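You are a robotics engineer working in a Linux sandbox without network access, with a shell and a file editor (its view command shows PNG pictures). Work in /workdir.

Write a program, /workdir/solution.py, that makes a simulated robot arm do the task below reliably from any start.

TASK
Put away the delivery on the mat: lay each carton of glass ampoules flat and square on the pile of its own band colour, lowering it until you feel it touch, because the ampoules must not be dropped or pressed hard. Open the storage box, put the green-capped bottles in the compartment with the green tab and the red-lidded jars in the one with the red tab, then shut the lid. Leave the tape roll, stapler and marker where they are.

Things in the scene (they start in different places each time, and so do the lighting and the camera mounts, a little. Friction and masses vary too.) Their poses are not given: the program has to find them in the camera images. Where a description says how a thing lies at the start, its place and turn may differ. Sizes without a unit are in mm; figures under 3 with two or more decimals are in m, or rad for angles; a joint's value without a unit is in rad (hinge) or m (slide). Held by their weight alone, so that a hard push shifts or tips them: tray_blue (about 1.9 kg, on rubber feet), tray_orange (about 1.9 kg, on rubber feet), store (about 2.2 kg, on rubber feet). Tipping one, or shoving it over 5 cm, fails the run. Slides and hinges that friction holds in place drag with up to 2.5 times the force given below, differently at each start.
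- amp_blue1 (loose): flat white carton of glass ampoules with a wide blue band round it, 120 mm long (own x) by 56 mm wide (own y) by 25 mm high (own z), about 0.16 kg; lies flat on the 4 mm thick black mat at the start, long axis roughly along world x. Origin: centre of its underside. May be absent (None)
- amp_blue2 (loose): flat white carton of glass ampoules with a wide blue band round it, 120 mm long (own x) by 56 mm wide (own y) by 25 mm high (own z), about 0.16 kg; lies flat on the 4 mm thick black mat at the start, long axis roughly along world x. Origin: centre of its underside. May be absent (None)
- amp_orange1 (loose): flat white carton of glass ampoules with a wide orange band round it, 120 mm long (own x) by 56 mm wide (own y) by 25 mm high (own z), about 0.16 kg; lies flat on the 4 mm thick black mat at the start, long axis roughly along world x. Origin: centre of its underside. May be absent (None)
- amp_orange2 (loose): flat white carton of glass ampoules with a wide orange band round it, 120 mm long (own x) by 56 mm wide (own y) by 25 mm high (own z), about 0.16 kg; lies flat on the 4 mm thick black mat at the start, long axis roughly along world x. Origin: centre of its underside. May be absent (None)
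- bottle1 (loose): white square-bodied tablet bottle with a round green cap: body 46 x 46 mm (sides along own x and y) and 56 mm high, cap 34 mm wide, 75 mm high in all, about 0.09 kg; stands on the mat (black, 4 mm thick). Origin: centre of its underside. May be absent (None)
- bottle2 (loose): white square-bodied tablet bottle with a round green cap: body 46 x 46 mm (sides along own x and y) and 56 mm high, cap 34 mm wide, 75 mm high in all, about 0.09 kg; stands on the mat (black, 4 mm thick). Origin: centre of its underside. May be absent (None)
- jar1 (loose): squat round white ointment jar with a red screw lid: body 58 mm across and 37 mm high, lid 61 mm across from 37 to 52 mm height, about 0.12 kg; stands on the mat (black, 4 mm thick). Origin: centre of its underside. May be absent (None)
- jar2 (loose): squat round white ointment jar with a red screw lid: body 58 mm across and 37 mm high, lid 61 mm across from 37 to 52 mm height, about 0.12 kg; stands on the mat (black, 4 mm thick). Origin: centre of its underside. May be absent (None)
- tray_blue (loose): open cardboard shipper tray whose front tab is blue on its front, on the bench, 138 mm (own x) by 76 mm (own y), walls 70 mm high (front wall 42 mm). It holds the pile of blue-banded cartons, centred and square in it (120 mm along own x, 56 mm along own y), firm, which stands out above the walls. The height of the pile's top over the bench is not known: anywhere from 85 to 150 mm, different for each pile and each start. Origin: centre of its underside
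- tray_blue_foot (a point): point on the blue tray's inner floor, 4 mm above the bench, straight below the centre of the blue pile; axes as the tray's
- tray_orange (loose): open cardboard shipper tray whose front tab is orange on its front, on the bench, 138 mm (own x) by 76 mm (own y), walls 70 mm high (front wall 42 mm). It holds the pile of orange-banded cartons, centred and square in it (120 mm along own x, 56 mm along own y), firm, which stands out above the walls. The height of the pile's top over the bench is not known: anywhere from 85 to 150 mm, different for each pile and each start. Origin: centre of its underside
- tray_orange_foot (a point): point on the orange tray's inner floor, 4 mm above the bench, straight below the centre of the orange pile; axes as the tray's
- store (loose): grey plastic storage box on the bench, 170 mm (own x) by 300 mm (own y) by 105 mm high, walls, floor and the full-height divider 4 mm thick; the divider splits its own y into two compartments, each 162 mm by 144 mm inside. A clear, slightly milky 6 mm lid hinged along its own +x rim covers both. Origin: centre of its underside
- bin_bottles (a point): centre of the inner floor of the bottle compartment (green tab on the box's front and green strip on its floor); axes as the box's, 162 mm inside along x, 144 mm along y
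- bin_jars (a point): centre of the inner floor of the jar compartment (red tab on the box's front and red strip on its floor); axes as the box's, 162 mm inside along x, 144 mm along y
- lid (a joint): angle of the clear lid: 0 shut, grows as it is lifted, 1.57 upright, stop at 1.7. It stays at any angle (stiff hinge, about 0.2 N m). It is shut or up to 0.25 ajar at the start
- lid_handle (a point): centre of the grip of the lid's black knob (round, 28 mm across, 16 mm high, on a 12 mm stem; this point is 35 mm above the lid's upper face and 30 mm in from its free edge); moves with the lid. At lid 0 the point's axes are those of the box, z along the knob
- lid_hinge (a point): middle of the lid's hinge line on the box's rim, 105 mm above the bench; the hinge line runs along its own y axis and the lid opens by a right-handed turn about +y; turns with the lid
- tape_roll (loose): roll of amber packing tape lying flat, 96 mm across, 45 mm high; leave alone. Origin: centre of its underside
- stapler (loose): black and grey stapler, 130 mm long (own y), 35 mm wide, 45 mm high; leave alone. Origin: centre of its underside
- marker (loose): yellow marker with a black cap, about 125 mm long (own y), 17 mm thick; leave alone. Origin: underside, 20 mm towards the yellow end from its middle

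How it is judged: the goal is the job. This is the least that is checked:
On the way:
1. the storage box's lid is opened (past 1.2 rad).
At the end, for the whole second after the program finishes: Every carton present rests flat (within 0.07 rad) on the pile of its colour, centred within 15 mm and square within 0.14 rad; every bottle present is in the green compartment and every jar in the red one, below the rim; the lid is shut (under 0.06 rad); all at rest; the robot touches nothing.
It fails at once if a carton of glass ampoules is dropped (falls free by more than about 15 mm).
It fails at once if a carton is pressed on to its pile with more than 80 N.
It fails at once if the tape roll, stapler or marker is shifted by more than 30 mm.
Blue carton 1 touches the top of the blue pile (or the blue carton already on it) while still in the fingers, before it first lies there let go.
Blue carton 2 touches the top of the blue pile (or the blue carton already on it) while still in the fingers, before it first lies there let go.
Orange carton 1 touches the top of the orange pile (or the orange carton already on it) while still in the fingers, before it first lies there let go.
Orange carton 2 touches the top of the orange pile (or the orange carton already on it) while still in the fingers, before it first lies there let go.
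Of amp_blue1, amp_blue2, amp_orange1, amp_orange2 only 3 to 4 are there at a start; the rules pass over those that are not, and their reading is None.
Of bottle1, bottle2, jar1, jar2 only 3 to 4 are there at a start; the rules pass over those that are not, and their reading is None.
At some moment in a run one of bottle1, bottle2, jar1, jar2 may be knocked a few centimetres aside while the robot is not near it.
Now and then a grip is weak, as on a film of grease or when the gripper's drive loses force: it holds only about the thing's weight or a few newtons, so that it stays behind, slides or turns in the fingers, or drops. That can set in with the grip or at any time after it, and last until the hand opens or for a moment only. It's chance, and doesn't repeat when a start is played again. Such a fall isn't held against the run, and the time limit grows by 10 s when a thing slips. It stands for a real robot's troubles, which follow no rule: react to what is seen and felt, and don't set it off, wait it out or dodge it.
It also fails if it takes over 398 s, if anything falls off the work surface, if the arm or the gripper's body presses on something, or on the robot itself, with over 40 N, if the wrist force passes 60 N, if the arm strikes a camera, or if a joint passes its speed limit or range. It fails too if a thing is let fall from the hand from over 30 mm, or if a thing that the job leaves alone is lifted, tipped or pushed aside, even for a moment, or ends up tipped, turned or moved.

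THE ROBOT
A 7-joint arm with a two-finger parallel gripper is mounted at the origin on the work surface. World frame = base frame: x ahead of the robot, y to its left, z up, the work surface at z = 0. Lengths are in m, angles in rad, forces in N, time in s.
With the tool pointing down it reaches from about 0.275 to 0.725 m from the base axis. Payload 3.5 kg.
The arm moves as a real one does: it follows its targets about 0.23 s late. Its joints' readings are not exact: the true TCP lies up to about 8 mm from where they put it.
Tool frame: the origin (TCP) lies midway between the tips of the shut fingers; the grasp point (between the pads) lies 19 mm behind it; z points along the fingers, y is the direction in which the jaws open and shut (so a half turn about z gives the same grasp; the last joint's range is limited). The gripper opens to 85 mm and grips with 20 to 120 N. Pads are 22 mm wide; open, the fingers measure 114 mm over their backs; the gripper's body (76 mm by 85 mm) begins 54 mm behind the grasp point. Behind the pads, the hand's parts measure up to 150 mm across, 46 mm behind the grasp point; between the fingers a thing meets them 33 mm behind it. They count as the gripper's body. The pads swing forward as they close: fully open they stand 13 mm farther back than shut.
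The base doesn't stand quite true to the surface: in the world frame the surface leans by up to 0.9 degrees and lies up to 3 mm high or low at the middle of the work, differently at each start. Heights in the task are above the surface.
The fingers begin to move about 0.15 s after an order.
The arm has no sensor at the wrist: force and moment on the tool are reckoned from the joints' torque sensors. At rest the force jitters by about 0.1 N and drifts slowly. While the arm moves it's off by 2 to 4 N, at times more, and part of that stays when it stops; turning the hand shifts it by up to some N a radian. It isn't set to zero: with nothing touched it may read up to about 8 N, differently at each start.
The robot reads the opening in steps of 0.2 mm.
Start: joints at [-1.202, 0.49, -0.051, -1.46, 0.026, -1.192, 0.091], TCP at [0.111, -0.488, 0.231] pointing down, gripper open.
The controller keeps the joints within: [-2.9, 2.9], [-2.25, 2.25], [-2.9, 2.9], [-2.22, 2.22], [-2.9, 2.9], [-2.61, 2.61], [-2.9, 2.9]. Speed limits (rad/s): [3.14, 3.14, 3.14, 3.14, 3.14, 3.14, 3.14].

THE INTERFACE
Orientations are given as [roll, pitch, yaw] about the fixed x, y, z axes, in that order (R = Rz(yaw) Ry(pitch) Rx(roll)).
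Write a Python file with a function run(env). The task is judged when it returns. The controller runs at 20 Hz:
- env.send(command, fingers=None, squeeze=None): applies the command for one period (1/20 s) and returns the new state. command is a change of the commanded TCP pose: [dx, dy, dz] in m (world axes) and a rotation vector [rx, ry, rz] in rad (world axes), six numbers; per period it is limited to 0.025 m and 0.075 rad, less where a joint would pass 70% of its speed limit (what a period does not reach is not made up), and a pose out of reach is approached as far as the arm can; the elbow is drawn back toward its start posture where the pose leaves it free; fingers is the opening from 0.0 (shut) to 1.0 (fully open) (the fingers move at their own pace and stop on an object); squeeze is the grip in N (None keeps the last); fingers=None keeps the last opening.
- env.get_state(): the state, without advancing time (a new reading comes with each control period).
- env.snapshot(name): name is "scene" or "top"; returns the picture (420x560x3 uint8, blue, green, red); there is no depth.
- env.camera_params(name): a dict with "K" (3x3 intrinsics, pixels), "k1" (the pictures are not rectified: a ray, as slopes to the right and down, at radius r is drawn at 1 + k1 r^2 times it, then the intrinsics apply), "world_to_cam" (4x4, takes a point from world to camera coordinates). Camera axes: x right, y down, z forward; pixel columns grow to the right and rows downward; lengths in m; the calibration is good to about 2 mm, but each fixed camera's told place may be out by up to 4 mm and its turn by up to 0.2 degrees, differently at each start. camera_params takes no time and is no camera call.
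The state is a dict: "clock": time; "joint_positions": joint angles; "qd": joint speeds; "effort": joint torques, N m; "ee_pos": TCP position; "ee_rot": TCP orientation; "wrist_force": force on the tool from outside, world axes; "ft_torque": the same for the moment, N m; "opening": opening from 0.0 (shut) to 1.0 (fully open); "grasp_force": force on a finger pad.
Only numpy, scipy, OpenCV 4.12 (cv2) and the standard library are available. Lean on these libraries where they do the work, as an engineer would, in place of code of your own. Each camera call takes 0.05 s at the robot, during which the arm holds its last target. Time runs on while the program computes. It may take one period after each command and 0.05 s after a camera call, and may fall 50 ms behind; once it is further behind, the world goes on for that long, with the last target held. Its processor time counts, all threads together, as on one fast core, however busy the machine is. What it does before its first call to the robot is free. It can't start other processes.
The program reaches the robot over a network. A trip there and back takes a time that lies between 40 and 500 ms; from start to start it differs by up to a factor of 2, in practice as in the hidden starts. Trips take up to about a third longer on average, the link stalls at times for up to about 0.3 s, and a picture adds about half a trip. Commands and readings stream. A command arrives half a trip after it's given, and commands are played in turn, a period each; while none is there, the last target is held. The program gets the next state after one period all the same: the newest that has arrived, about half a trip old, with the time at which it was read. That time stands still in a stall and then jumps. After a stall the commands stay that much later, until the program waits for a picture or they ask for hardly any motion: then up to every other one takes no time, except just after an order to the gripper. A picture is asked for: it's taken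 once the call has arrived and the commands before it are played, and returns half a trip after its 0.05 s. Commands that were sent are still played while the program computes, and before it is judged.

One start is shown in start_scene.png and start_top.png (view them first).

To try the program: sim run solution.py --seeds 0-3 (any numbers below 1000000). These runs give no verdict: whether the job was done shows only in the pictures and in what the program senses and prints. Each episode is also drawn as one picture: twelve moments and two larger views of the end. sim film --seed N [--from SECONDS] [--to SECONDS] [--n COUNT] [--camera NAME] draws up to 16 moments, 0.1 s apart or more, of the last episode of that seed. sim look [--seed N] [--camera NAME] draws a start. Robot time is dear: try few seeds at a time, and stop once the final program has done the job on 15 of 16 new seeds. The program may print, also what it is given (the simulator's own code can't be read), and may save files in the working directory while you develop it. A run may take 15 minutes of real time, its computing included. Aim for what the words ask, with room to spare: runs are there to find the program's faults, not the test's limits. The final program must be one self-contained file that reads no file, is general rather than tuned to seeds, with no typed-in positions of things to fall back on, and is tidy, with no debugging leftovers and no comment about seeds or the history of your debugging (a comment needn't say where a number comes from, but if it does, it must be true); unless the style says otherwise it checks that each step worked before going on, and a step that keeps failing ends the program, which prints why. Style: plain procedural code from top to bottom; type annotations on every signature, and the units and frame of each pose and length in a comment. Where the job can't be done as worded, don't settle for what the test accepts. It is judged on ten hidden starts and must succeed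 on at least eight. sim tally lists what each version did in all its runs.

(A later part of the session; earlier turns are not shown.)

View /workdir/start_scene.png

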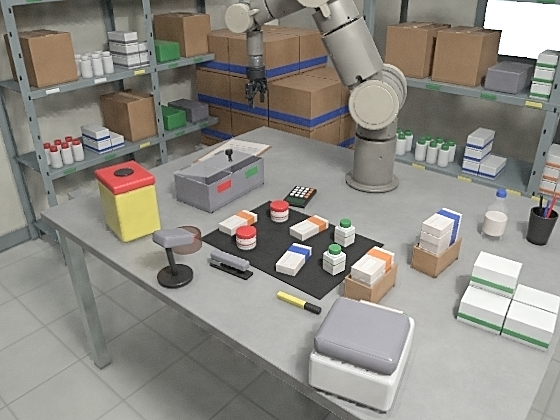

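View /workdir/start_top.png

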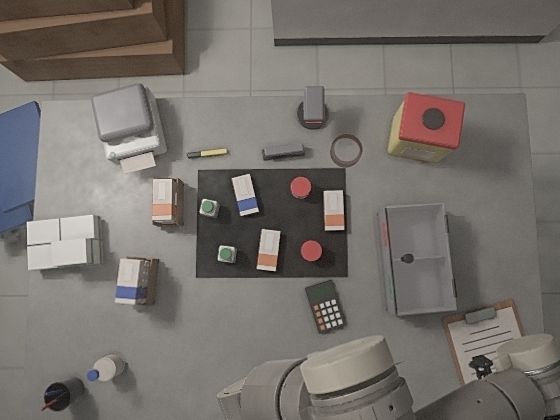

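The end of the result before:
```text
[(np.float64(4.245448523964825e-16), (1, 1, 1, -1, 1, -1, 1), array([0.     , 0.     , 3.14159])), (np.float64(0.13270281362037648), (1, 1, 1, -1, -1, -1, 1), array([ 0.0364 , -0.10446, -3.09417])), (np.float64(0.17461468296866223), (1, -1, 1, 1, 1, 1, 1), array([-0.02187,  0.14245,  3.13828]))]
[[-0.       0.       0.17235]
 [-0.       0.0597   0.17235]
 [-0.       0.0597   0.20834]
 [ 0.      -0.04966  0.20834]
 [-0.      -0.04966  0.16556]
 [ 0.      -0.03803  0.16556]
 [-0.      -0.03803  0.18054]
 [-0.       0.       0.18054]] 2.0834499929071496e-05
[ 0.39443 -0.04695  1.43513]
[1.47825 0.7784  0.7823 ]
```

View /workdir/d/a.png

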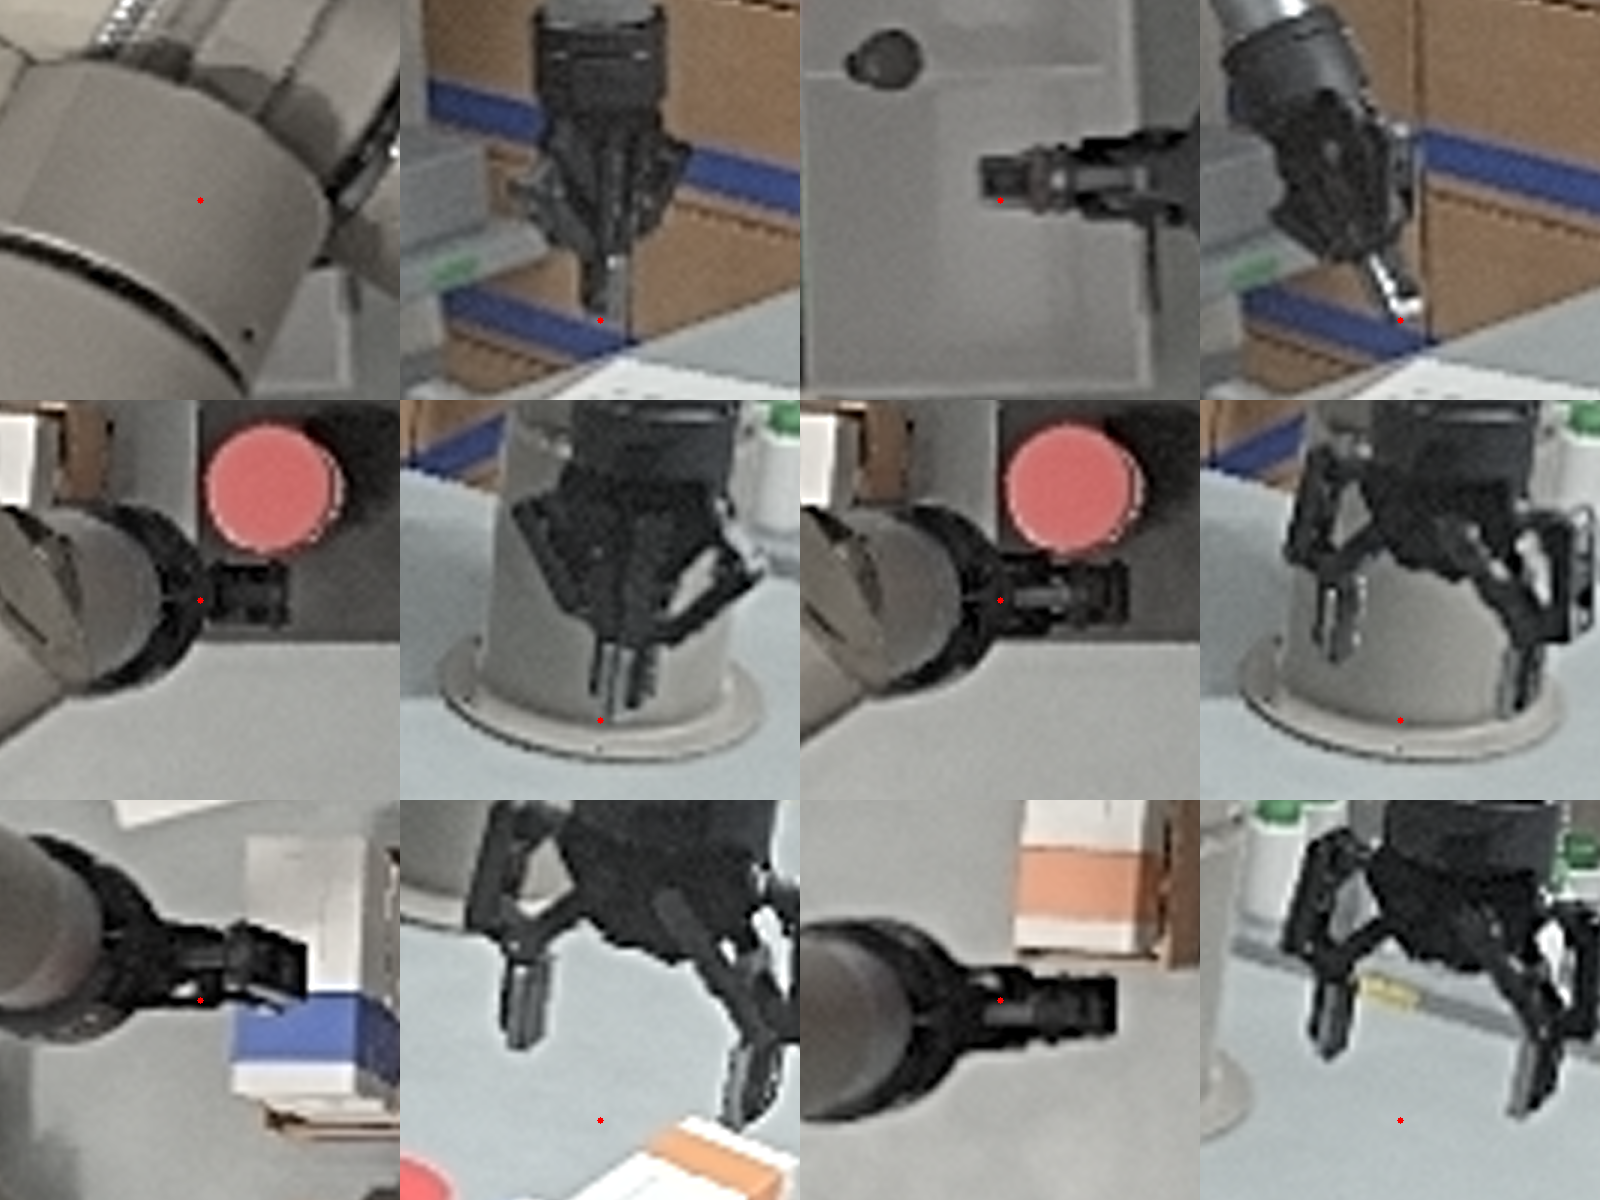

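```bash
cd /workdir; python3 - <<'E'
import pickle,numpy as np,cv2
S=[pickle.load(open('d/s%d.pkl'%i,'rb')) for i in range(12)]
cv2.imwrite('d/a.png',np.vstack([np.hstack([cv2.resize(S[i]['scene'][0][130:320,150:490],None,fx=2,fy=2,interpolation=cv2.INTER_CUBIC) for i in range(j,j+3)]) for j in range(0,12,3)]))
def lab(im):
    h=cv2.cvtColor(im,cv2.COLOR_BGR2HSV); out=im//3
    for (a,b,s),c in (((105,125,90),(255,0,0)),((6,18,90),(0,128,255)),((50,85,60),(0,255,0)),((172,180,80),(0,0,255)),((0,4,80),(0,0,255))):
        out[cv2.inRange(h,(a,s,50),(b,255,255))>0]=c
    return out
cv2.imwrite('d/m.png',np.vstack([np.hstack([cv2.resize(lab(S[i][n][0])[120:340,90:490],None,fx=1.2,fy=1.2,interpolation=cv2.INTER_NEAREST) for i in (j,j+1) for n in ('top','scene')]) for j in range(0,12,2)]))
E
```

View /workdir/d/a.png

View /workdir/d/m.png

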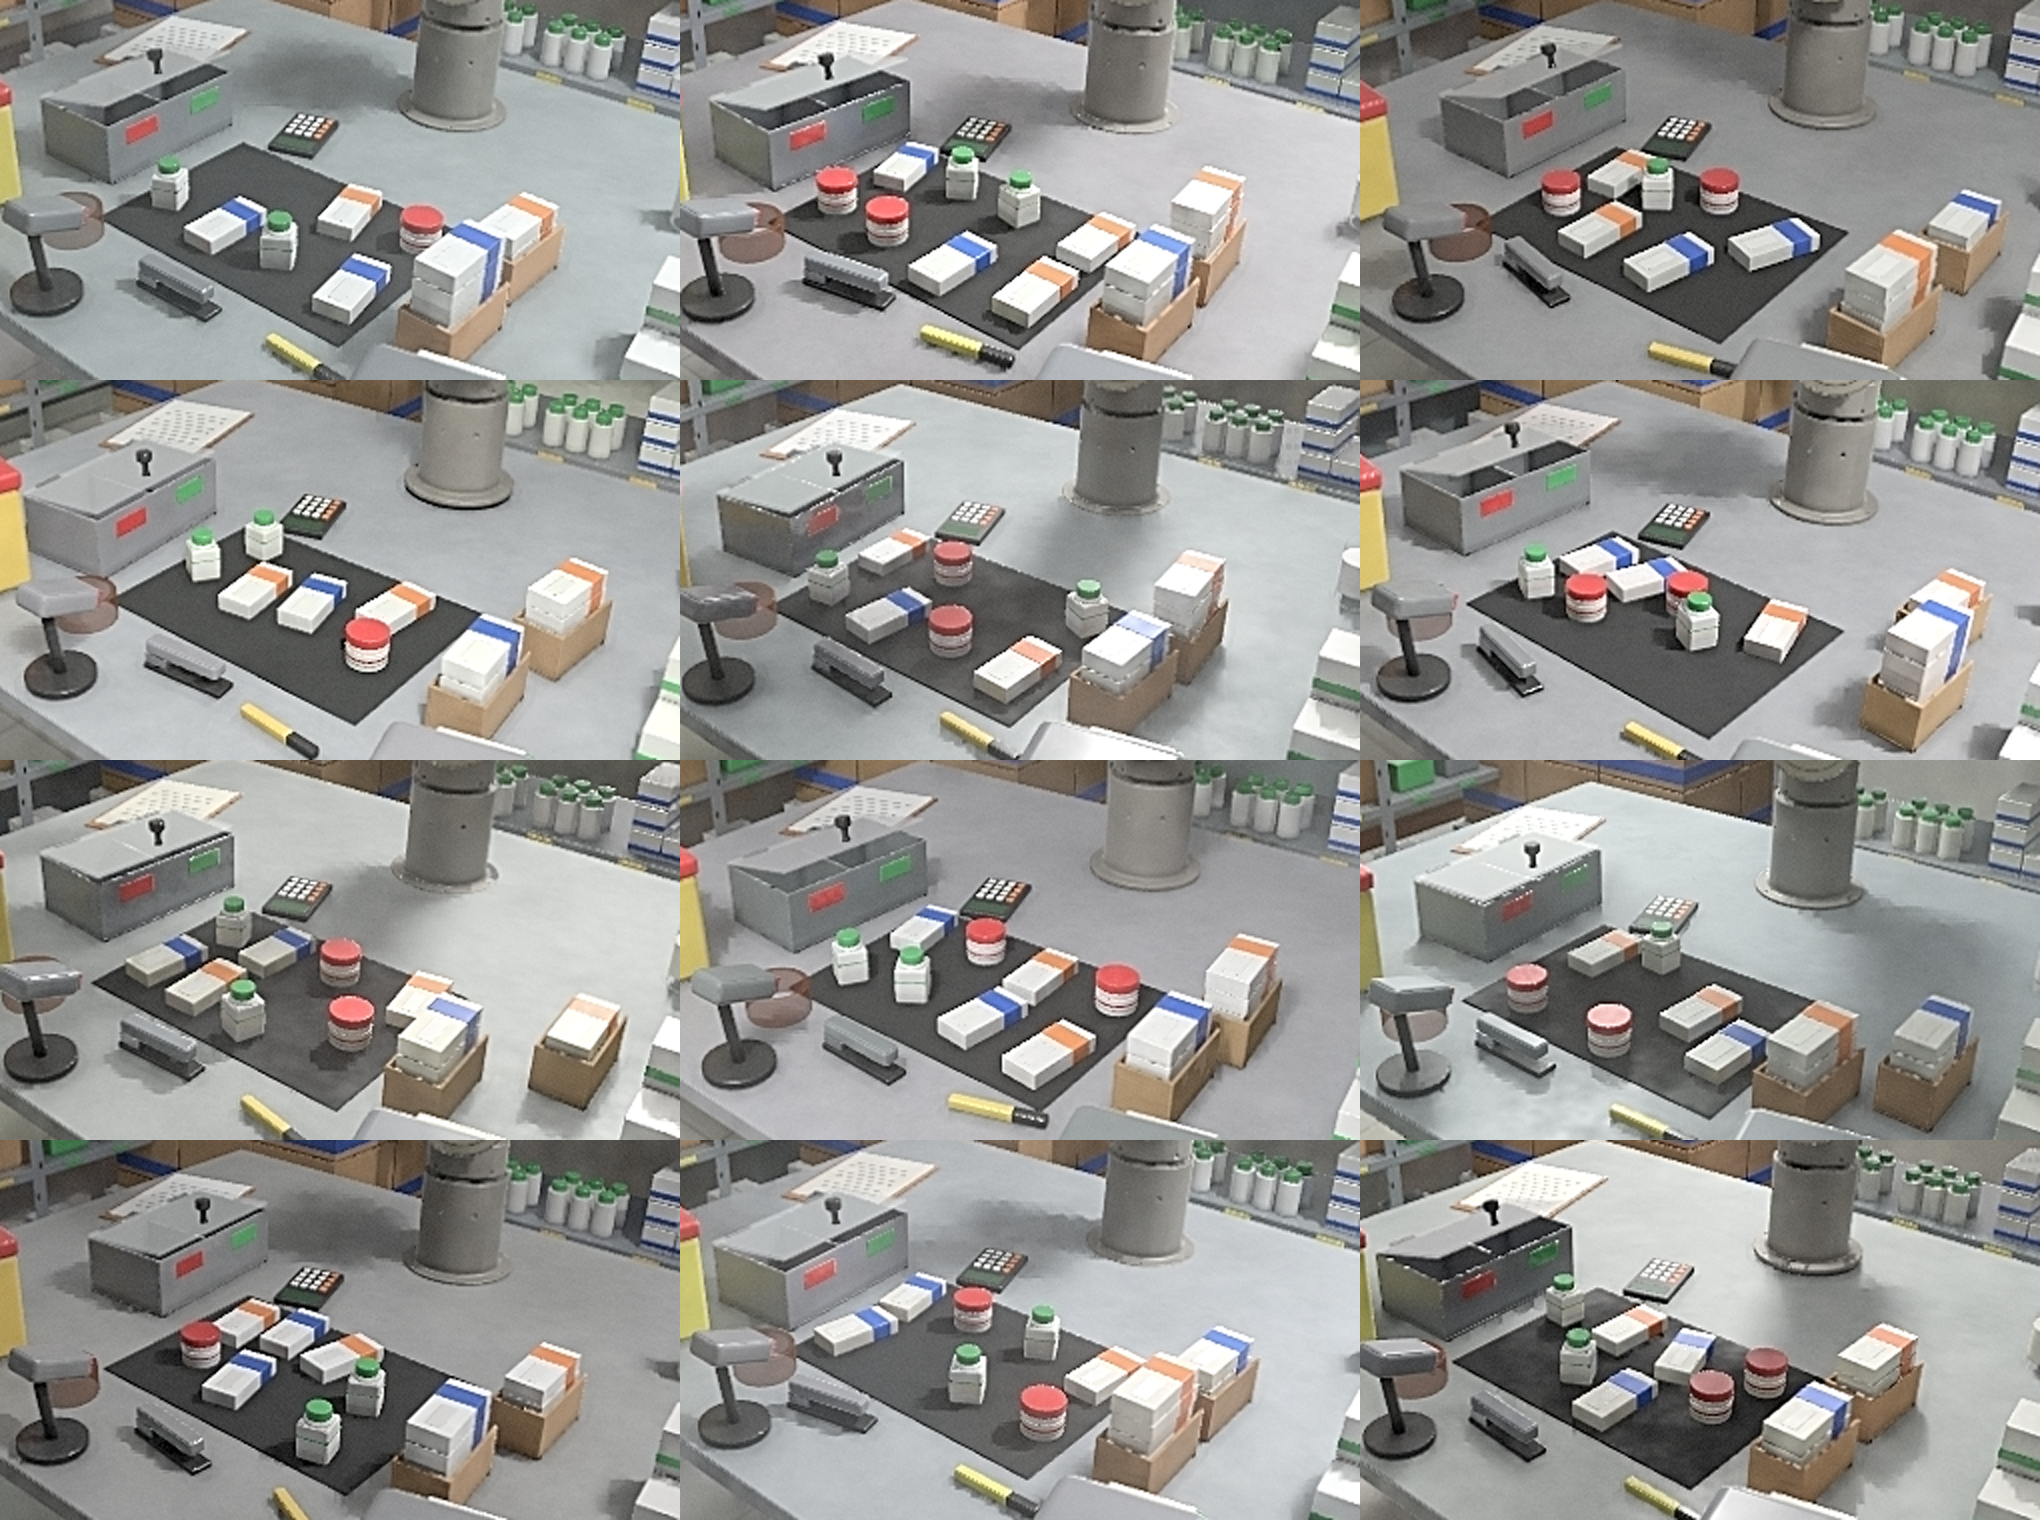

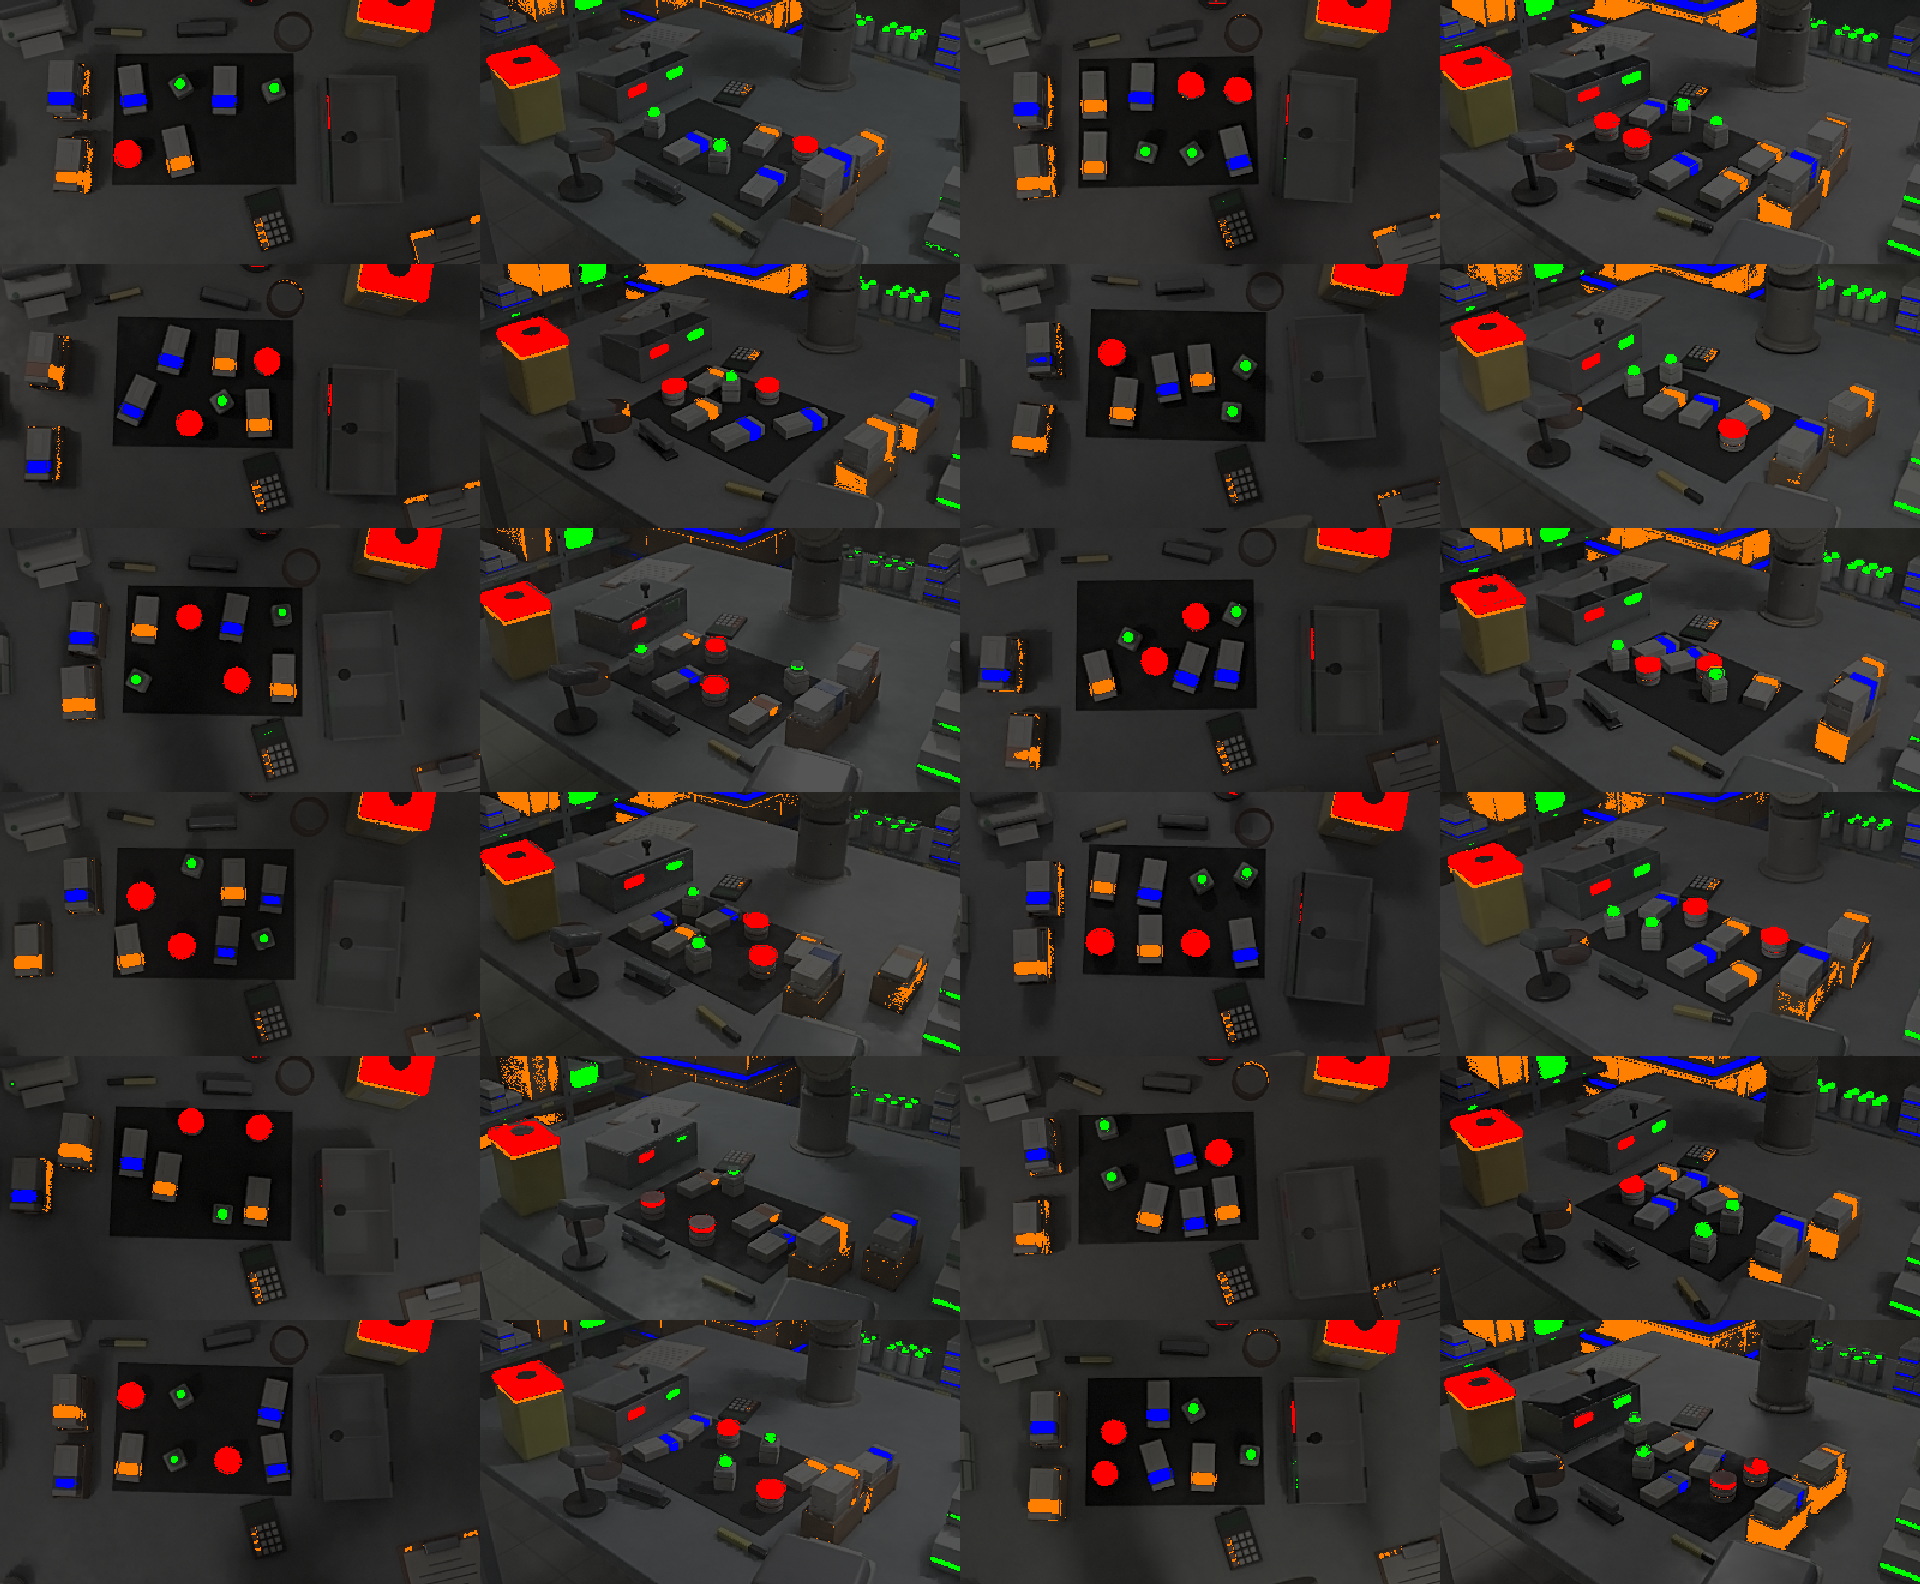

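```bash
cd /workdir; cat > simcal.py <<'E'
import numpy as np
from scipy.spatial.transform import Rotation as Rot
from scipy.optimize import least_squares
np.set_printoptions(suppress=True,linewidth=200,precision=2)
OFF=np.array([[0,0,.3447],[0,0,0],[0,.1194,.41668],[0,0,0],[0,-.09932,.33112],[0,0,0],[0,-.07606,.36108]])
AX=np.array([[0,0,1],[0,1,0],[0,0,1],[0,-1,0],[0,0,1],[0,-1,0],[0,0,1.]])
def fk(q):
    r=Rot.identity();p=np.zeros(3);J=[]
    for i in range(7):
        J.append((p,r.apply(AX[i]))); r=r*Rot.from_rotvec(q[i]*AX[i]); p=p+r.apply(OFF[i])
    return p,r*Rot.from_rotvec([0,0,np.pi]),np.array([np.cross(a,p-o) for o,a in J]).T
print(fk(np.array([-1.2015,0.4977,-0.0489,-1.4666,0.0267,-1.1923,0.0911]))[0]*1e3)
def ik(p,tilt=(0,0,0)):
    R=Rot.from_rotvec(tilt)*Rot.from_euler('x',np.pi);q0=np.array([np.arctan2(p[1],p[0]),.49,0,-1.46,0,-1.2,0])
    return least_squares(lambda q:np.r_[fk(q)[0]-p,(fk(q)[1]*R.inv()).as_rotvec(),.01*(q-q0)[[2,4]]],q0).x
C=np.array([.39,-.04,1.43])
def E(p,tilt=(0,0,0)):
    p=np.array(p);return np.hstack([fk(ik(p,tilt))[2]*.003,np.eye(3)*.002,np.cross(np.eye(3),p-C).T*.0016])
def obs(p,tilt):
    d=np.array(p)-C; return np.array([[1,0,-d[0]/d[2]],[0,1,-d[1]/d[2]]])@E(p,tilt)
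W=[(.4,.15,.02),(.65,.15,.02),(.4,-.2,.02),(.65,-.2,.02),(.35,.35,.14),(.58,.42,.14),(.45,-.33,.15),(.45,-.35,.04)]
for cal in ([((.42,-.33,.22),(.6,0,0)),((.35,.3,.24),(-.6,0,0))],[((.45,-.33,.22),(.45,0,0)),((.45,.22,.2),(-.5,0,0))],[((.45,-.33,.22),(.45,0,0))]):
    H=np.vstack([obs(*c) for c in cal]+[E((.5,0,0))[2:]])
    K=H.T@np.linalg.inv(H@H.T+1e-6*np.eye(len(H)))
    print(cal)
    for p in W:
        e=E(p); raw=np.linalg.norm(e,axis=1); k=np.sqrt(np.sum((e-e@K@H)**2,1)+1e-6*np.sum((e@K)**2,1))
        a=(p[1]-cal[0][0][1])/(cal[-1][0][1]-cal[0][0][1]+1e-9) if len(cal)>1 else 0
        c0=obs(*cal[0]);c1=obs(*cal[-1]); d=np.array(p)-C
        lin=np.linalg.norm(np.vstack([obs(p,(0,0,0))-(1-a)*c0-a*c1,e[2]-H[-1]]),axis=1)
        print(p,raw*1e3,k*1e3,lin*1e3)
E
python3 simcal.py
```

```text
[ 110.42 -480.69  220.1 ]
[((0.42, -0.33, 0.22), (0.6, 0, 0)), ((0.35, 0.3, 0.24), (-0.6, 0, 0))]
(0.4, 0.15, 0.02) [3.86 3.75 2.45] [1.15 1.15 0.91] [1.44 1.03 0.39]
(0.65, 0.15, 0.02) [3.71 4.11 3.04] [1.05 1.03 1.09] [1.65 1.5  0.69]
(0.4, -0.2, 0.02) [3.92 3.72 2.5 ] [1.28 1.02 0.9 ] [1.58 0.71 0.41]
(0.65, -0.2, 0.02) [3.76 4.15 3.08] [1.11 0.99 1.09] [1.71 1.34 0.78]
(0.35, 0.35, 0.14) [3.69 3.61 2.69] [1.11 1.18 1.01] [0.62 0.72 0.65]
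(0.58, 0.42, 0.14) [3.52 3.64 3.07] [1.12 1.4  1.32] [1.   2.04 0.98]
(0.45, -0.33, 0.15) [3.67 3.72 2.85] [1.12 0.95 0.98] [0.99 0.54 0.71]
(0.45, -0.35, 0.04) [3.9  3.89 2.82] [1.3  1.06 1.  ] [1.31 0.68 0.67]
[((0.45, -0.33, 0.22), (0.45, 0, 0)), ((0.45, 0.22, 0.2), (-0.5, 0, 0))]
(0.4, 0.15, 0.02) [3.86 3.75 2.45] [1.07 1.07 0.91] [1.03 0.65 0.39]
(0.65, 0.15, 0.02) [3.71 4.11 3.04] [1.01 0.94 1.09] [1.26 1.1  0.69]
(0.4, -0.2, 0.02) [3.92 3.72 2.5 ] [1.14 0.97 0.91] [1.35 0.6  0.41]
(0.65, -0.2, 0.02) [3.76 4.15 3.08] [1.   0.92 1.09] [1.46 1.08 0.78]
(0.35, 0.35, 0.14) [3.69 3.61 2.69] [1.14 1.14 1.02] [0.38 0.5  0.65]
(0.58, 0.42, 0.14) [3.52 3.64 3.07] [1.22 1.4  1.32] [1.05 2.24 0.98]
(0.45, -0.33, 0.15) [3.67 3.72 2.85] [1.03 0.9  0.99] [0.82 0.37 0.71]
(0.45, -0.35, 0.04) [3.9  3.89 2.82] [1.19 1.02 1.01] [1.16 0.57 0.67]
[((0.45, -0.33, 0.22), (0.45, 0, 0))]
(0.4, 0.15, 0.02) [3.86 3.75 2.45] [2.4  2.22 0.93] [2.87 2.87 0.39]
(0.65, 0.15, 0.02) [3.71 4.11 3.04] [2.22 1.99 1.19] [2.84 2.59 0.69]
(0.4, -0.2, 0.02) [3.92 3.72 2.5 ] [1.68 1.21 0.93] [1.64 0.84 0.41]
(0.65, -0.2, 0.02) [3.76 4.15 3.08] [1.5  1.49 1.16] [1.76 1.33 0.78]
(0.35, 0.35, 0.14) [3.69 3.61 2.69] [2.8  2.42 1.12] [3.51 3.53 0.65]
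(0.58, 0.42, 0.14) [3.52 3.64 3.07] [2.72 1.89 1.36] [3.44 2.84 0.98]
(0.45, -0.33, 0.15) [3.67 3.72 2.85] [1.21 1.05 1.08] [0.82 0.37 0.71]
(0.45, -0.35, 0.04) [3.9  3.89 2.82] [1.4  1.13 1.06] [1.13 0.57 0.67]
```

```bash
cd /workdir; cat > vis.py <<'E'
from __future__ import annotations
import itertools
from dataclasses import dataclass, field, replace
from typing import Any, Callable, NamedTuple, Sequence
import cv2
import numpy as np
from scipy.ndimage import map_coordinates, maximum_filter
from scipy.optimize import least_squares
from scipy.spatial.transform import Rotation

cv2.setNumThreads(1)
Array = np.ndarray
BRIGHT, DARK, GREY = (1.0, 0.0, 0.0), (-1.0, 0.0, 0.0), None
TINT = {"blue": (0.0, -0.7, 1.9), "orange": (0.0, 1.5, -1.3), "red": (0.0, 1.9, -0.6), "green": (0.0, -2.3, -1.0)}

class View(NamedTuple):
    name: str
    image: Array
    K: Array
    k1: float
    pose: Array

class Part(NamedTuple):
    corners: Array
    shade: tuple | None

def make_view(name, bgr, p, pose=None):
    image = cv2.cvtColor(bgr, cv2.COLOR_BGR2YCrCb).astype(np.float32) - np.float32([0, 128, 128])
    image[..., 1:] -= image[..., :1] * np.median(image[..., 1:] / (image[..., :1] + 1), axis=(0, 1))
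    return View(name, cv2.GaussianBlur(image, (0, 0), 0.6), p['K'], p['k1'], p['world_to_cam'] if pose is None else pose)

def project(view, points):
    local = points @ view.pose[:3, :3].T + view.pose[:3, 3]
    slope = local[..., :2] / local[..., 2:]
    slope = slope * (1 + view.k1 * np.sum(slope**2, axis=-1, keepdims=True))
    return slope * np.diag(view.K)[:2] + view.K[:2, 2]

def unproject(view, pixel, z):
    slope = cv2.undistortPoints(np.float64(pixel).reshape(1, 1, 2), view.K, np.array([view.k1, 0, 0, 0]))
    frame = np.linalg.inv(view.pose)
    ray = frame[:3, :3] @ np.append(slope, 1.0)
    return frame[:3, 3] + ray * (z - frame[2, 3]) / ray[2]

def turn(axis, angle):
    return cv2.Rodrigues(np.eye(3)["xyz".index(axis)] * angle)[0]

def block(xs, ys, zs):
    return np.array(list(itertools.product(xs, ys, zs)), float)

def drum(r, zs):
    a = np.linspace(0, 2 * np.pi, 20, endpoint=False)
    return np.array([(r * np.cos(t), r * np.sin(t), z) for t in a for z in zs])

def placed(parts, rot, pos):
    return [Part(p.corners @ rot.T + pos, p.shade) for p in parts]

def outline(view, parts):
    """samples along the outlines"""
    first, second, share, normal, shade, base = [], [], [], [], [], 0
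    for part in parts:
        px = project(view, part.corners)
        a = cv2.convexHull(px.astype(np.float32), returnPoints=False).ravel()
        b = np.roll(a, -1)
        side = px[b] - px[a]
        ends = np.cumsum(np.linalg.norm(side, axis=1))
        at = np.arange(0.7, ends[-1], max(1.5, ends[-1] / 120))
        i = np.searchsorted(ends, at)
        length = np.linalg.norm(side[i], axis=1)
        first.append(base + a[i]); second.append(base + b[i])
        share.append(1 - (ends[i] - at) / length)
        normal.append(side[i][:, ::-1] * (1, -1) / length[:, None])
        shade.append(np.tile((*(part.shade or BRIGHT), part.shade is None), (len(i), 1)))
        base += len(px)
    return Outline(*map(np.concatenate, (first, second, share, normal, shade)))

class Outline(NamedTuple):
    first: Array
    second: Array
    share: Array
    normal: Array
    shade: Array

def outline_pixels(view, parts, line):
    c = np.concatenate([p.corners for p in parts])
    return project(view, c[line.first] + line.share[:, None] * (c[line.second] - c[line.first]))

def contrast(view, line, pixels):
    """pixels: (shifts, samples, 2)"""
    inner, outer = (cv2.remap(view.image, (pixels + s * line.normal).astype(np.float32), None, cv2.INTER_LINEAR, borderMode=cv2.BORDER_REPLICATE) for s in (-0.8, 0.8))
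    step = np.einsum("ijk,jk->ij", inner - outer, line.shade[:, :3])
    return np.where(line.shade[:, 3] > 0, np.abs(step), step)

def match(view, parts, reach=0):
    line = outline(view, parts)
    shifts = np.array(list(itertools.product(range(-reach, reach + 1), repeat=2)), float)
    step = contrast(view, line, outline_pixels(view, parts, line) + shifts[:, None])
    score = np.mean(step / (np.abs(step) + 20), axis=1)
    return float(score.max()), shifts[score.argmax()]

def refine(model, guess, spread, views, reaches=(2.5, 1.5, 1.5)):
    guess, spread = np.array(guess, float), np.array(spread, float)
    scaled = np.zeros(len(guess))
    for reach in reaches:
        along = np.arange(-reach - 0.25, reach + 0.3, 0.25)
        found = []
        for view in views:
            parts = model(guess + scaled * spread, view)
            line = outline(view, parts)
            px = outline_pixels(view, parts, line)
            step = contrast(view, line, px + along[:, None, None] * line.normal)
            peak, height = step.argmax(axis=0), step.max(axis=0)
            weight = np.clip((height - 4) / 16, 0, 1) * (peak > 0) * (peak < len(along) - 1)
            found.append((view, line, px + along[peak, None] * line.normal, np.sqrt(weight)))
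        def misfit(u):
            x = guess + u * spread
            return np.concatenate([w * np.sum((outline_pixels(v, model(x, v), l) - t) * l.normal, axis=1) for v, l, t, w in found] + [0.3 * u])
        scaled = least_squares(misfit, scaled, loss="cauchy", f_scale=0.5, max_nfev=6).x
    return guess + scaled * spread

def colour_peaks(view, colour, least):
    axis = np.array(TINT[colour][1:]); axis /= np.linalg.norm(axis)
    strength = view.image[..., 1:] @ axis - 2 * np.abs(view.image[..., 1:] @ (axis[1], -axis[0]))
    strength = cv2.GaussianBlur(np.maximum(strength, 0), (0, 0), 2.5)
    return np.argwhere((strength > least) & (strength == maximum_filter(strength, 15)))[:, ::-1]
E
cat > tools.py <<'E'
import pickle,numpy as np,cv2
np.set_printoptions(suppress=True,linewidth=200,precision=4)
def draw(V,raw,view,partlists,box,f=4):
    x0,y0,x1,y1=box
    im=cv2.resize(raw[y0:y1,x0:x1],None,fx=f,fy=f,interpolation=cv2.INTER_CUBIC)
    for parts in partlists:
        l=V.outline(view,parts)
        for p in V.outline_pixels(view,parts,l): cv2.circle(im,tuple(np.round((p-(x0,y0)+.5)*f-.5).astype(int).tolist()),1,(255,0,255),-1)
    return im
E
cat > t1.py <<'E'
import vis as V,time
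from vis import *
from tools import *
def carton(col,b0=-.0445,b1=-.0115,zs=(-.025,0)): return [Part(block((-.06,.06),(-.028,.028),zs),BRIGHT),Part(block((b0,b1),(-.028,.028),zs),TINT[col])]
ims=[]
for i in range(12):
    s=pickle.load(open('d/s%d.pkl'%i,'rb')); top,sc=[make_view(n,s[n][0],s[n+'_p']) for n in ('top','scene')]
    dark=cv2.morphologyEx((top.image[...,0]<0.6*np.median(top.image[100:380,60:500,0])).astype(np.uint8),cv2.MORPH_OPEN,np.ones((3,3)))
    cs=cv2.findContours(dark,cv2.RETR_EXTERNAL,cv2.CHAIN_APPROX_SIMPLE)[0]
    c=max(cs,key=cv2.contourArea); (cx,cy),(w,h),a=cv2.minAreaRect(np.float32([unproject(top,p,.004)[:2] for p in cv2.convexHull(c)[:,0]]))
    def mat(x,v):
        R=turn('x',x[5])@turn('y',x[6])@turn('z',x[2])
        sh=(x[7:9]@v.pose[:2,:3]) if v.name=='scene' else 0
        return placed([Part(block((-x[3]/2,x[3]/2),(-x[4]/2,x[4]/2),(0,.004)),DARK)],R,np.r_[x[:2],0]+sh)
    t=time.time()
    x=refine(mat,[cx,cy,np.radians(a),w,h,0,0,0,0],[.01,.01,.05,.01,.01,.01,.01,.01,.01],[top,sc],(6,3,1.5,1.5))
    print(i,x,match(top,mat(x,top))[0],match(sc,mat(x,sc))[0],time.time()-t)
    T=np.eye(4);T[:3,:3]=turn('x',x[5])@turn('y',x[6]);T[:3,3]=np.r_[x[:2],0]-T[:3,:3]@np.r_[x[:2],0]
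    P=sc.pose.copy();P[:2,3]+=x[7:9]
    top=top._replace(pose=top.pose@T);sc=sc._replace(pose=P@T)
    pickle.dump((top,sc),open('d/v%d.pkl'%i,'wb'))
    t=time.time();L=[]
    for col in ('blue','orange'):
        for p in colour_peaks(top,col,6):
            c=unproject(top,p,.029)
            if not .25<np.hypot(*c[:2])<.8 or c[0]<.15: continue
            r=[(match(top,placed(carton(col),turn('z',a),c+turn('z',a)@[.028,0,0]),5),a) for a in np.arange(0,6.28,np.pi/16)]
            (scv,sh),a=max(r,key=lambda r:r[0][0])
            c=unproject(top,p+sh,.029)+turn('z',a)@[.028,0,0]
            if scv<.3: print('   no',col,c,round(scv,2)); continue
            if c[1]>.24: print('   pile',col,c,round(scv,2)); continue
            m=lambda x,v:placed(carton(col,x[4],x[5]),turn('z',x[2]),x[[0,1,3]])
            x=refine(m,[c[0],c[1],a,.029,-.0445,-.0115],[.01,.01,.1,.01,.01,.01],[top,sc]); L.append(m(x,top))
            print('  ',col,x,round(scv,2),round(match(top,L[-1])[0],2),round(match(sc,L[-1])[0],2))
    print(time.time()-t)
E
python3 t1.py
```

```text
0 [ 0.547   0.0316  1.568   0.4603  0.3353  0.0138 -0.0018  0.0053 -0.0094] 0.7571818384733672 0.624777621429525 0.04226422309875488
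   pile blue [0.6312 0.3969 0.029 ] 0.46
   blue [ 0.6201  0.2135  0.1442  0.0311 -0.0436 -0.0159] 0.68 0.73 0.64
   blue [ 0.6163 -0.0205 -0.0161  0.0308 -0.043  -0.0121] 0.7 0.72 0.62
   no orange [0.6457 0.3656 0.029 ] 0.2
   no orange [0.5484 0.363  0.029 ] 0.18
   no orange [0.5857 0.3984 0.029 ] 0.2
   pile orange [0.4808 0.2451 0.029 ] 0.31
   orange [ 0.4622  0.0961  0.2156  0.0309 -0.0456 -0.0132] 0.74 0.75 0.6
   pile orange [0.4305 0.3727 0.029 ] 0.55
   no orange [ 0.2568 -0.6537  0.029 ] 0.2
   no orange [ 0.2641 -0.0888  0.029 ] 0.23
   no orange [ 0.2223 -0.5139  0.029 ] 0.14
0.39373350143432617
1 [ 0.5399  0.0377  0.0006  0.3341  0.4586  0.0043  0.0099 -0.0081  0.0037] 0.773127857884155 0.44613813548444453 0.05020785331726074
   blue [ 0.628   0.1017 -0.0412  0.0303 -0.0439 -0.0146] 0.72 0.75 0.64
   pile blue [0.6056 0.4037 0.029 ] 0.53
   blue [ 0.457  -0.1347  0.2279  0.0306 -0.0455 -0.0138] 0.72 0.73 0.61
   orange [ 0.661  -0.0178  0.2588  0.0264 -0.0453 -0.0111] 0.33 0.31 0.05
   orange [ 0.6084 -0.1764  4.556   0.0331 -0.0461 -0.004 ] 0.33 0.31 0.11
   no orange [0.5982 0.3239 0.029 ] 0.18
   orange [ 0.6088  0.2259  0.0184  0.0301 -0.0437 -0.0139] 0.75 0.76 0.66
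   no orange [0.5489 0.3232 0.029 ] 0.16
   no orange [0.461  0.3654 0.029 ] 0.17
   orange [ 0.4526  0.2231 -0.0258  0.0303 -0.0451 -0.0132] 0.73 0.75 0.46
   pile orange [0.4116 0.3942 0.029 ] 0.5
   no orange [ 0.2514 -0.6469  0.029 ] 0.2
   no orange [ 0.2653 -0.0798  0.029 ] 0.17
   no orange [ 0.2431 -0.6451  0.029 ] 0.16
   no orange [ 0.2184 -0.5079  0.029 ] 0.18
0.6112716197967529
2 [ 0.5488  0.0304  0.0002  0.3351  0.4596  0.0193 -0.0095  0.006   0.0031] 0.758240363449928 0.6259180992389548 0.058897972106933594
   blue [ 0.6275  0.111   6.0541  0.0306 -0.0437 -0.0152] 0.7 0.73 0.66
   blue [ 0.4976  0.2012  5.8895  0.0306 -0.0446 -0.0148] 0.71 0.72 0.67
   pile blue [0.3584 0.4438 0.029 ] 0.54
   no orange [0.639  0.4162 0.029 ] 0.19
   orange [ 0.633  -0.1193  0.3758  0.0215 -0.0453 -0.0033] 0.31 0.3 -0.03
   orange [ 0.6226 -0.0223 -0.07    0.0307 -0.0448 -0.0136] 0.68 0.74 0.66
   pile orange [0.6043 0.4485 0.029 ] 0.37
   orange [ 0.4692 -0.1084  0.0653  0.0314 -0.0461 -0.0129] 0.71 0.74 0.48
   no orange [0.3935 0.4097 0.029 ] 0.14
   no orange [0.3283 0.4213 0.029 ] 0.12
   no orange [ 0.2604 -0.6559  0.029 ] 0.2
   no orange [ 0.2661 -0.091   0.029 ] 0.22
   no orange [ 0.2252 -0.5149  0.029 ] 0.16
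   no orange [ 0.177  -0.5392  0.029 ] 0.13
0.5515210628509521
3 [ 0.5436  0.0271  1.5715  0.4588  0.3343  0.0041 -0.0178  0.0014  0.0041] 0.7762492200841706 0.6533151286592187 0.04482221603393555
   pile blue [0.6047 0.3863 0.029 ] 0.49
   blue [ 0.533   0.0531  0.1966  0.0308 -0.0432 -0.0136] 0.7 0.71 0.64
   no orange [0.6439 0.3555 0.029 ] 0.18
   no orange [0.6179 0.314  0.029 ] 0.15
   orange [ 0.5941  0.2273  1.528   0.0348 -0.0557 -0.0118] 0.34 0.37 0.09
   no orange [0.5486 0.3102 0.029 ] 0.14
   orange [ 0.5599 -0.0346  0.1219  0.0307 -0.0457 -0.0138] 0.69 0.75 0.69
   no orange [0.4399 0.3207 0.029 ] 0.19
   orange [ 0.4692  0.159  -0.0896  0.0305 -0.0464 -0.0138] 0.66 0.74 0.58
   pile orange [0.3904 0.4095 0.029 ] 0.48
   no orange [ 0.2557 -0.6564  0.029 ] 0.21
   no orange [ 0.246  -0.0967  0.029 ] 0.21
   no orange [ 0.2191 -0.5169  0.029 ] 0.13
0.490933895111084
4 [ 0.5404  0.0287  1.5678  0.46    0.3348  0.0004  0.0107  0.0003 -0.0024] 0.7641629703297198 0.4761096204751947 0.04418349266052246
   blue [ 0.6227 -0.0243  6.1204  0.031  -0.0424 -0.0164] 0.65 0.68 0.54
   pile blue [0.5971 0.3705 0.029 ] 0.53
   no orange [0.6065 0.3374 0.029 ] 0.22
   orange [ 0.6147  0.205  -0.0658  0.031  -0.0443 -0.014 ] 0.68 0.74 0.59
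   no orange [0.519  0.2997 0.029 ] 0.16
   no orange [0.4656 0.3562 0.029 ] 0.24
   orange [ 0.4677 -0.1512 -0.0119  0.0312 -0.0453 -0.0138] 0.73 0.75 0.4
   pile orange [0.4195 0.383  0.029 ] 0.43
   no orange [ 0.2494 -0.6544  0.029 ] 0.21
   no orange [ 0.2575 -0.0912  0.029 ] 0.23
   no orange [ 0.2146 -0.5116  0.029 ] 0.15
   no orange [ 0.2395 -0.6531  0.029 ] 0.15
0.3647317886352539
5 [ 0.5423  0.0306  1.5682  0.4589  0.3342  0.0136  0.0018 -0.0032 -0.0012] 0.7668852229575808 0.7217502839087934 0.04235076904296875
   pile blue [0.4914 0.4699 0.029 ] 0.53
   blue [ 0.4866 -0.1285  6.108   0.0307 -0.0442 -0.0153] 0.72 0.73 0.44
   blue [ 0.48   -0.0318  5.9437  0.0304 -0.045  -0.0144] 0.71 0.74 0.5
   no orange [0.5101 0.4354 0.029 ] 0.19
   orange [ 0.5032  0.0866  1.3461  0.0333 -0.0499 -0.002 ] 0.35 0.37 -0.02
   no orange [0.4242 0.3698 0.029 ] 0.13
   orange [ 0.4629  0.1963  0.2607  0.0307 -0.0452 -0.0134] 0.71 0.74 0.59
   no orange [0.3841 0.3464 0.029 ] 0.1
   no orange [ 0.2526 -0.6502  0.029 ] 0.19
   no orange [ 0.2669 -0.086   0.029 ] 0.22
   pile orange [0.302 0.394 0.029] 0.5
   no orange [ 0.2229 -0.521   0.029 ] 0.18
0.3805234432220459
6 [ 0.5419  0.0274  0.003   0.3358  0.461   0.0028  0.0078 -0.0019  0.0006] 0.7122273025479978 0.47664995697448553 0.048776865005493164
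   pile blue [0.6147 0.3588 0.029 ] 0.41
   blue [ 0.6039 -0.1452  6.1769  0.0305 -0.0437 -0.0164] 0.55 0.65 0.45
   blue [ 0.4708 -0.0304 -0.0793  0.0308 -0.045  -0.0156] 0.56 0.64 0.44
   no orange [0.6274 0.3243 0.029 ] 0.2
   orange [ 0.6191 -0.0454  0.0182  0.0307 -0.0444 -0.0137] 0.68 0.69 0.55
   no orange [0.5327 0.3177 0.029 ] 0.19
   no orange [0.4736 0.4456 0.029 ] 0.18
   orange [ 0.4462  0.2163  0.176   0.03   -0.0462 -0.0131] 0.69 0.71 0.32
   pile orange [0.4407 0.4783 0.029 ] 0.48
   no orange [ 0.256  -0.6606  0.029 ] 0.19
   no orange [ 0.2593 -0.0945  0.029 ] 0.2
   no orange [ 0.2214 -0.5207  0.029 ] 0.2
   no orange [ 0.1822 -0.6746  0.029 ] 0.16
0.42917585372924805
7 [ 0.5422  0.0282  0.001   0.3348  0.4595  0.013  -0.0081  0.0038 -0.0022] 0.7731098749822607 0.5393010108499483 0.05391716957092285
   blue [ 0.6091  0.0892  6.1532  0.0308 -0.0441 -0.0146] 0.68 0.73 0.62
   pile blue [0.5935 0.3828 0.029 ] 0.51
   blue [ 0.4625 -0.1459  0.1652  0.0305 -0.0448 -0.0129] 0.7 0.72 0.46
   no orange [0.6072 0.3491 0.029 ] 0.19
   orange [ 0.6237  0.2096  6.1789  0.0307 -0.0455 -0.0152] 0.64 0.73 0.67
   no orange [0.5271 0.3    0.029 ] 0.13
   pile orange [0.4686 0.2444 0.029 ] 0.34
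   no orange [ 0.4894 -0.0327  0.029 ] 0.3
   orange [ 0.467   0.0879  0.0302  0.0303 -0.0463 -0.0142] 0.73 0.74 0.58
   pile orange [0.4148 0.4012 0.029 ] 0.45
   no orange [ 0.2545 -0.6586  0.029 ] 0.19
   no orange [ 0.26   -0.0919  0.029 ] 0.23
   no orange [ 0.2209 -0.5216  0.029 ] 0.22
0.48007941246032715
8 [ 0.5438  0.0287  1.568   0.46    0.3348 -0.0044  0.0001  0.0004  0.0027] 0.754836108283897 0.5235907354260659 0.056490182876586914
   blue [ 0.5895  0.2041 -0.0672  0.0307 -0.0436 -0.016 ] 0.63 0.69 0.5
   pile blue [0.5025 0.4782 0.029 ] 0.4
   pile orange [0.6236 0.3617 0.029 ] 0.48
   no orange [0.5212 0.4459 0.029 ] 0.19
   orange [ 0.53    0.1176  6.1782  0.0305 -0.046  -0.0134] 0.63 0.72 0.59
   orange [ 0.4735 -0.1126 -0.0802  0.0304 -0.046  -0.013 ] 0.63 0.71 0.5
   no orange [ 0.2554 -0.6556  0.029 ] 0.21
   no orange [ 0.2674 -0.0897  0.029 ] 0.22
   no orange [ 0.2221 -0.5174  0.029 ] 0.22
0.3414273262023926
9 [ 0.5483  0.031   1.5694  0.4584  0.3345 -0.0003  0.0057  0.0062  0.0014] 0.7507334359968851 0.5466776941537792 0.049320220947265625
   pile blue [0.6431 0.3729 0.029 ] 0.47
   blue [ 0.6167 -0.0061  0.2114  0.0311 -0.0416 -0.0174] 0.69 0.71 0.64
   blue [ 0.4544 -0.033   0.0968  0.031  -0.0432 -0.0164] 0.62 0.71 0.59
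   no orange [0.6667 0.3441 0.029 ] 0.16
   no orange [0.551  0.2898 0.029 ] 0.18
   no orange [0.4676 0.3191 0.029 ] 0.19
   orange [ 0.4811 -0.1172  0.0997  0.0307 -0.0455 -0.0135] 0.64 0.75 0.51
   orange [ 0.4675  0.0698  6.0513  0.0306 -0.0462 -0.0135] 0.73 0.75 0.56
   pile orange [0.4277 0.3919 0.029 ] 0.56
   no orange [ 0.2578 -0.6546  0.029 ] 0.18
   no orange [ 0.2667 -0.0897  0.029 ] 0.21
   no orange [ 0.2256 -0.5117  0.029 ] 0.15
   no orange [ 0.2513 -0.0934  0.029 ] 0.19
0.4842522144317627
10 [0.5435 0.0297 1.568  0.4601 0.3349 0.0065 0.0057 0.0017 0.0018] 0.7533673767500211 0.4856264145958117 0.049422264099121094
   blue [ 0.6117 -0.1466  6.106   0.0303 -0.0439 -0.0151] 0.7 0.71 0.5
   blue [ 0.471  -0.1549  0.1706  0.0303 -0.0456 -0.0142] 0.69 0.7 0.49
   pile blue [0.4249 0.38   0.029 ] 0.5
   no orange [0.6436 0.3588 0.029 ] 0.14
   pile orange [0.6077 0.2446 0.029 ] 0.31
   pile orange [0.5987 0.3919 0.029 ] 0.48
   no orange [0.438 0.343 0.029] 0.16
   orange [ 0.4631  0.2152 -0.0836  0.031  -0.0465 -0.0134] 0.63 0.71 0.47
   no orange [0.3582 0.3139 0.029 ] 0.12
   no orange [ 0.2552 -0.6524  0.029 ] 0.19
   no orange [ 0.2689 -0.087   0.029 ] 0.17
   no orange [ 0.221  -0.5134  0.029 ] 0.17
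   no orange [ 0.2193 -0.6694  0.029 ] 0.15
0.4820573329925537
11 [ 0.5377  0.0291  0.0023  0.334   0.4582 -0.0046 -0.0041 -0.0042  0.0037] 0.7737870843215318 0.5912395577530383 0.046248435974121094
   blue [ 0.6302  0.0692  0.0051  0.0303 -0.0434 -0.0133] 0.7 0.71 0.59
   pile blue [0.6013 0.3732 0.029 ] 0.55
   blue [ 0.4733  0.0732  0.3015  0.03   -0.0449 -0.0162] 0.62 0.74 0.41
   no orange [0.6384 0.3407 0.029 ] 0.21
   no orange [0.5511 0.3387 0.029 ] 0.18
   no orange [0.4927 0.3686 0.029 ] 0.23
   no orange [0.4379 0.3362 0.029 ] 0.21
   orange [ 0.4672 -0.044  -0.0426  0.0303 -0.0457 -0.0134] 0.74 0.76 0.54
   pile orange [0.4029 0.3707 0.029 ] 0.53
   no orange [ 0.2514 -0.655   0.029 ] 0.22
   no orange [ 0.2632 -0.0899  0.029 ] 0.23
   no orange [ 0.2163 -0.5175  0.029 ] 0.21
   no orange [ 0.2008 -0.5064  0.029 ] 0.15
0.44229960441589355
```

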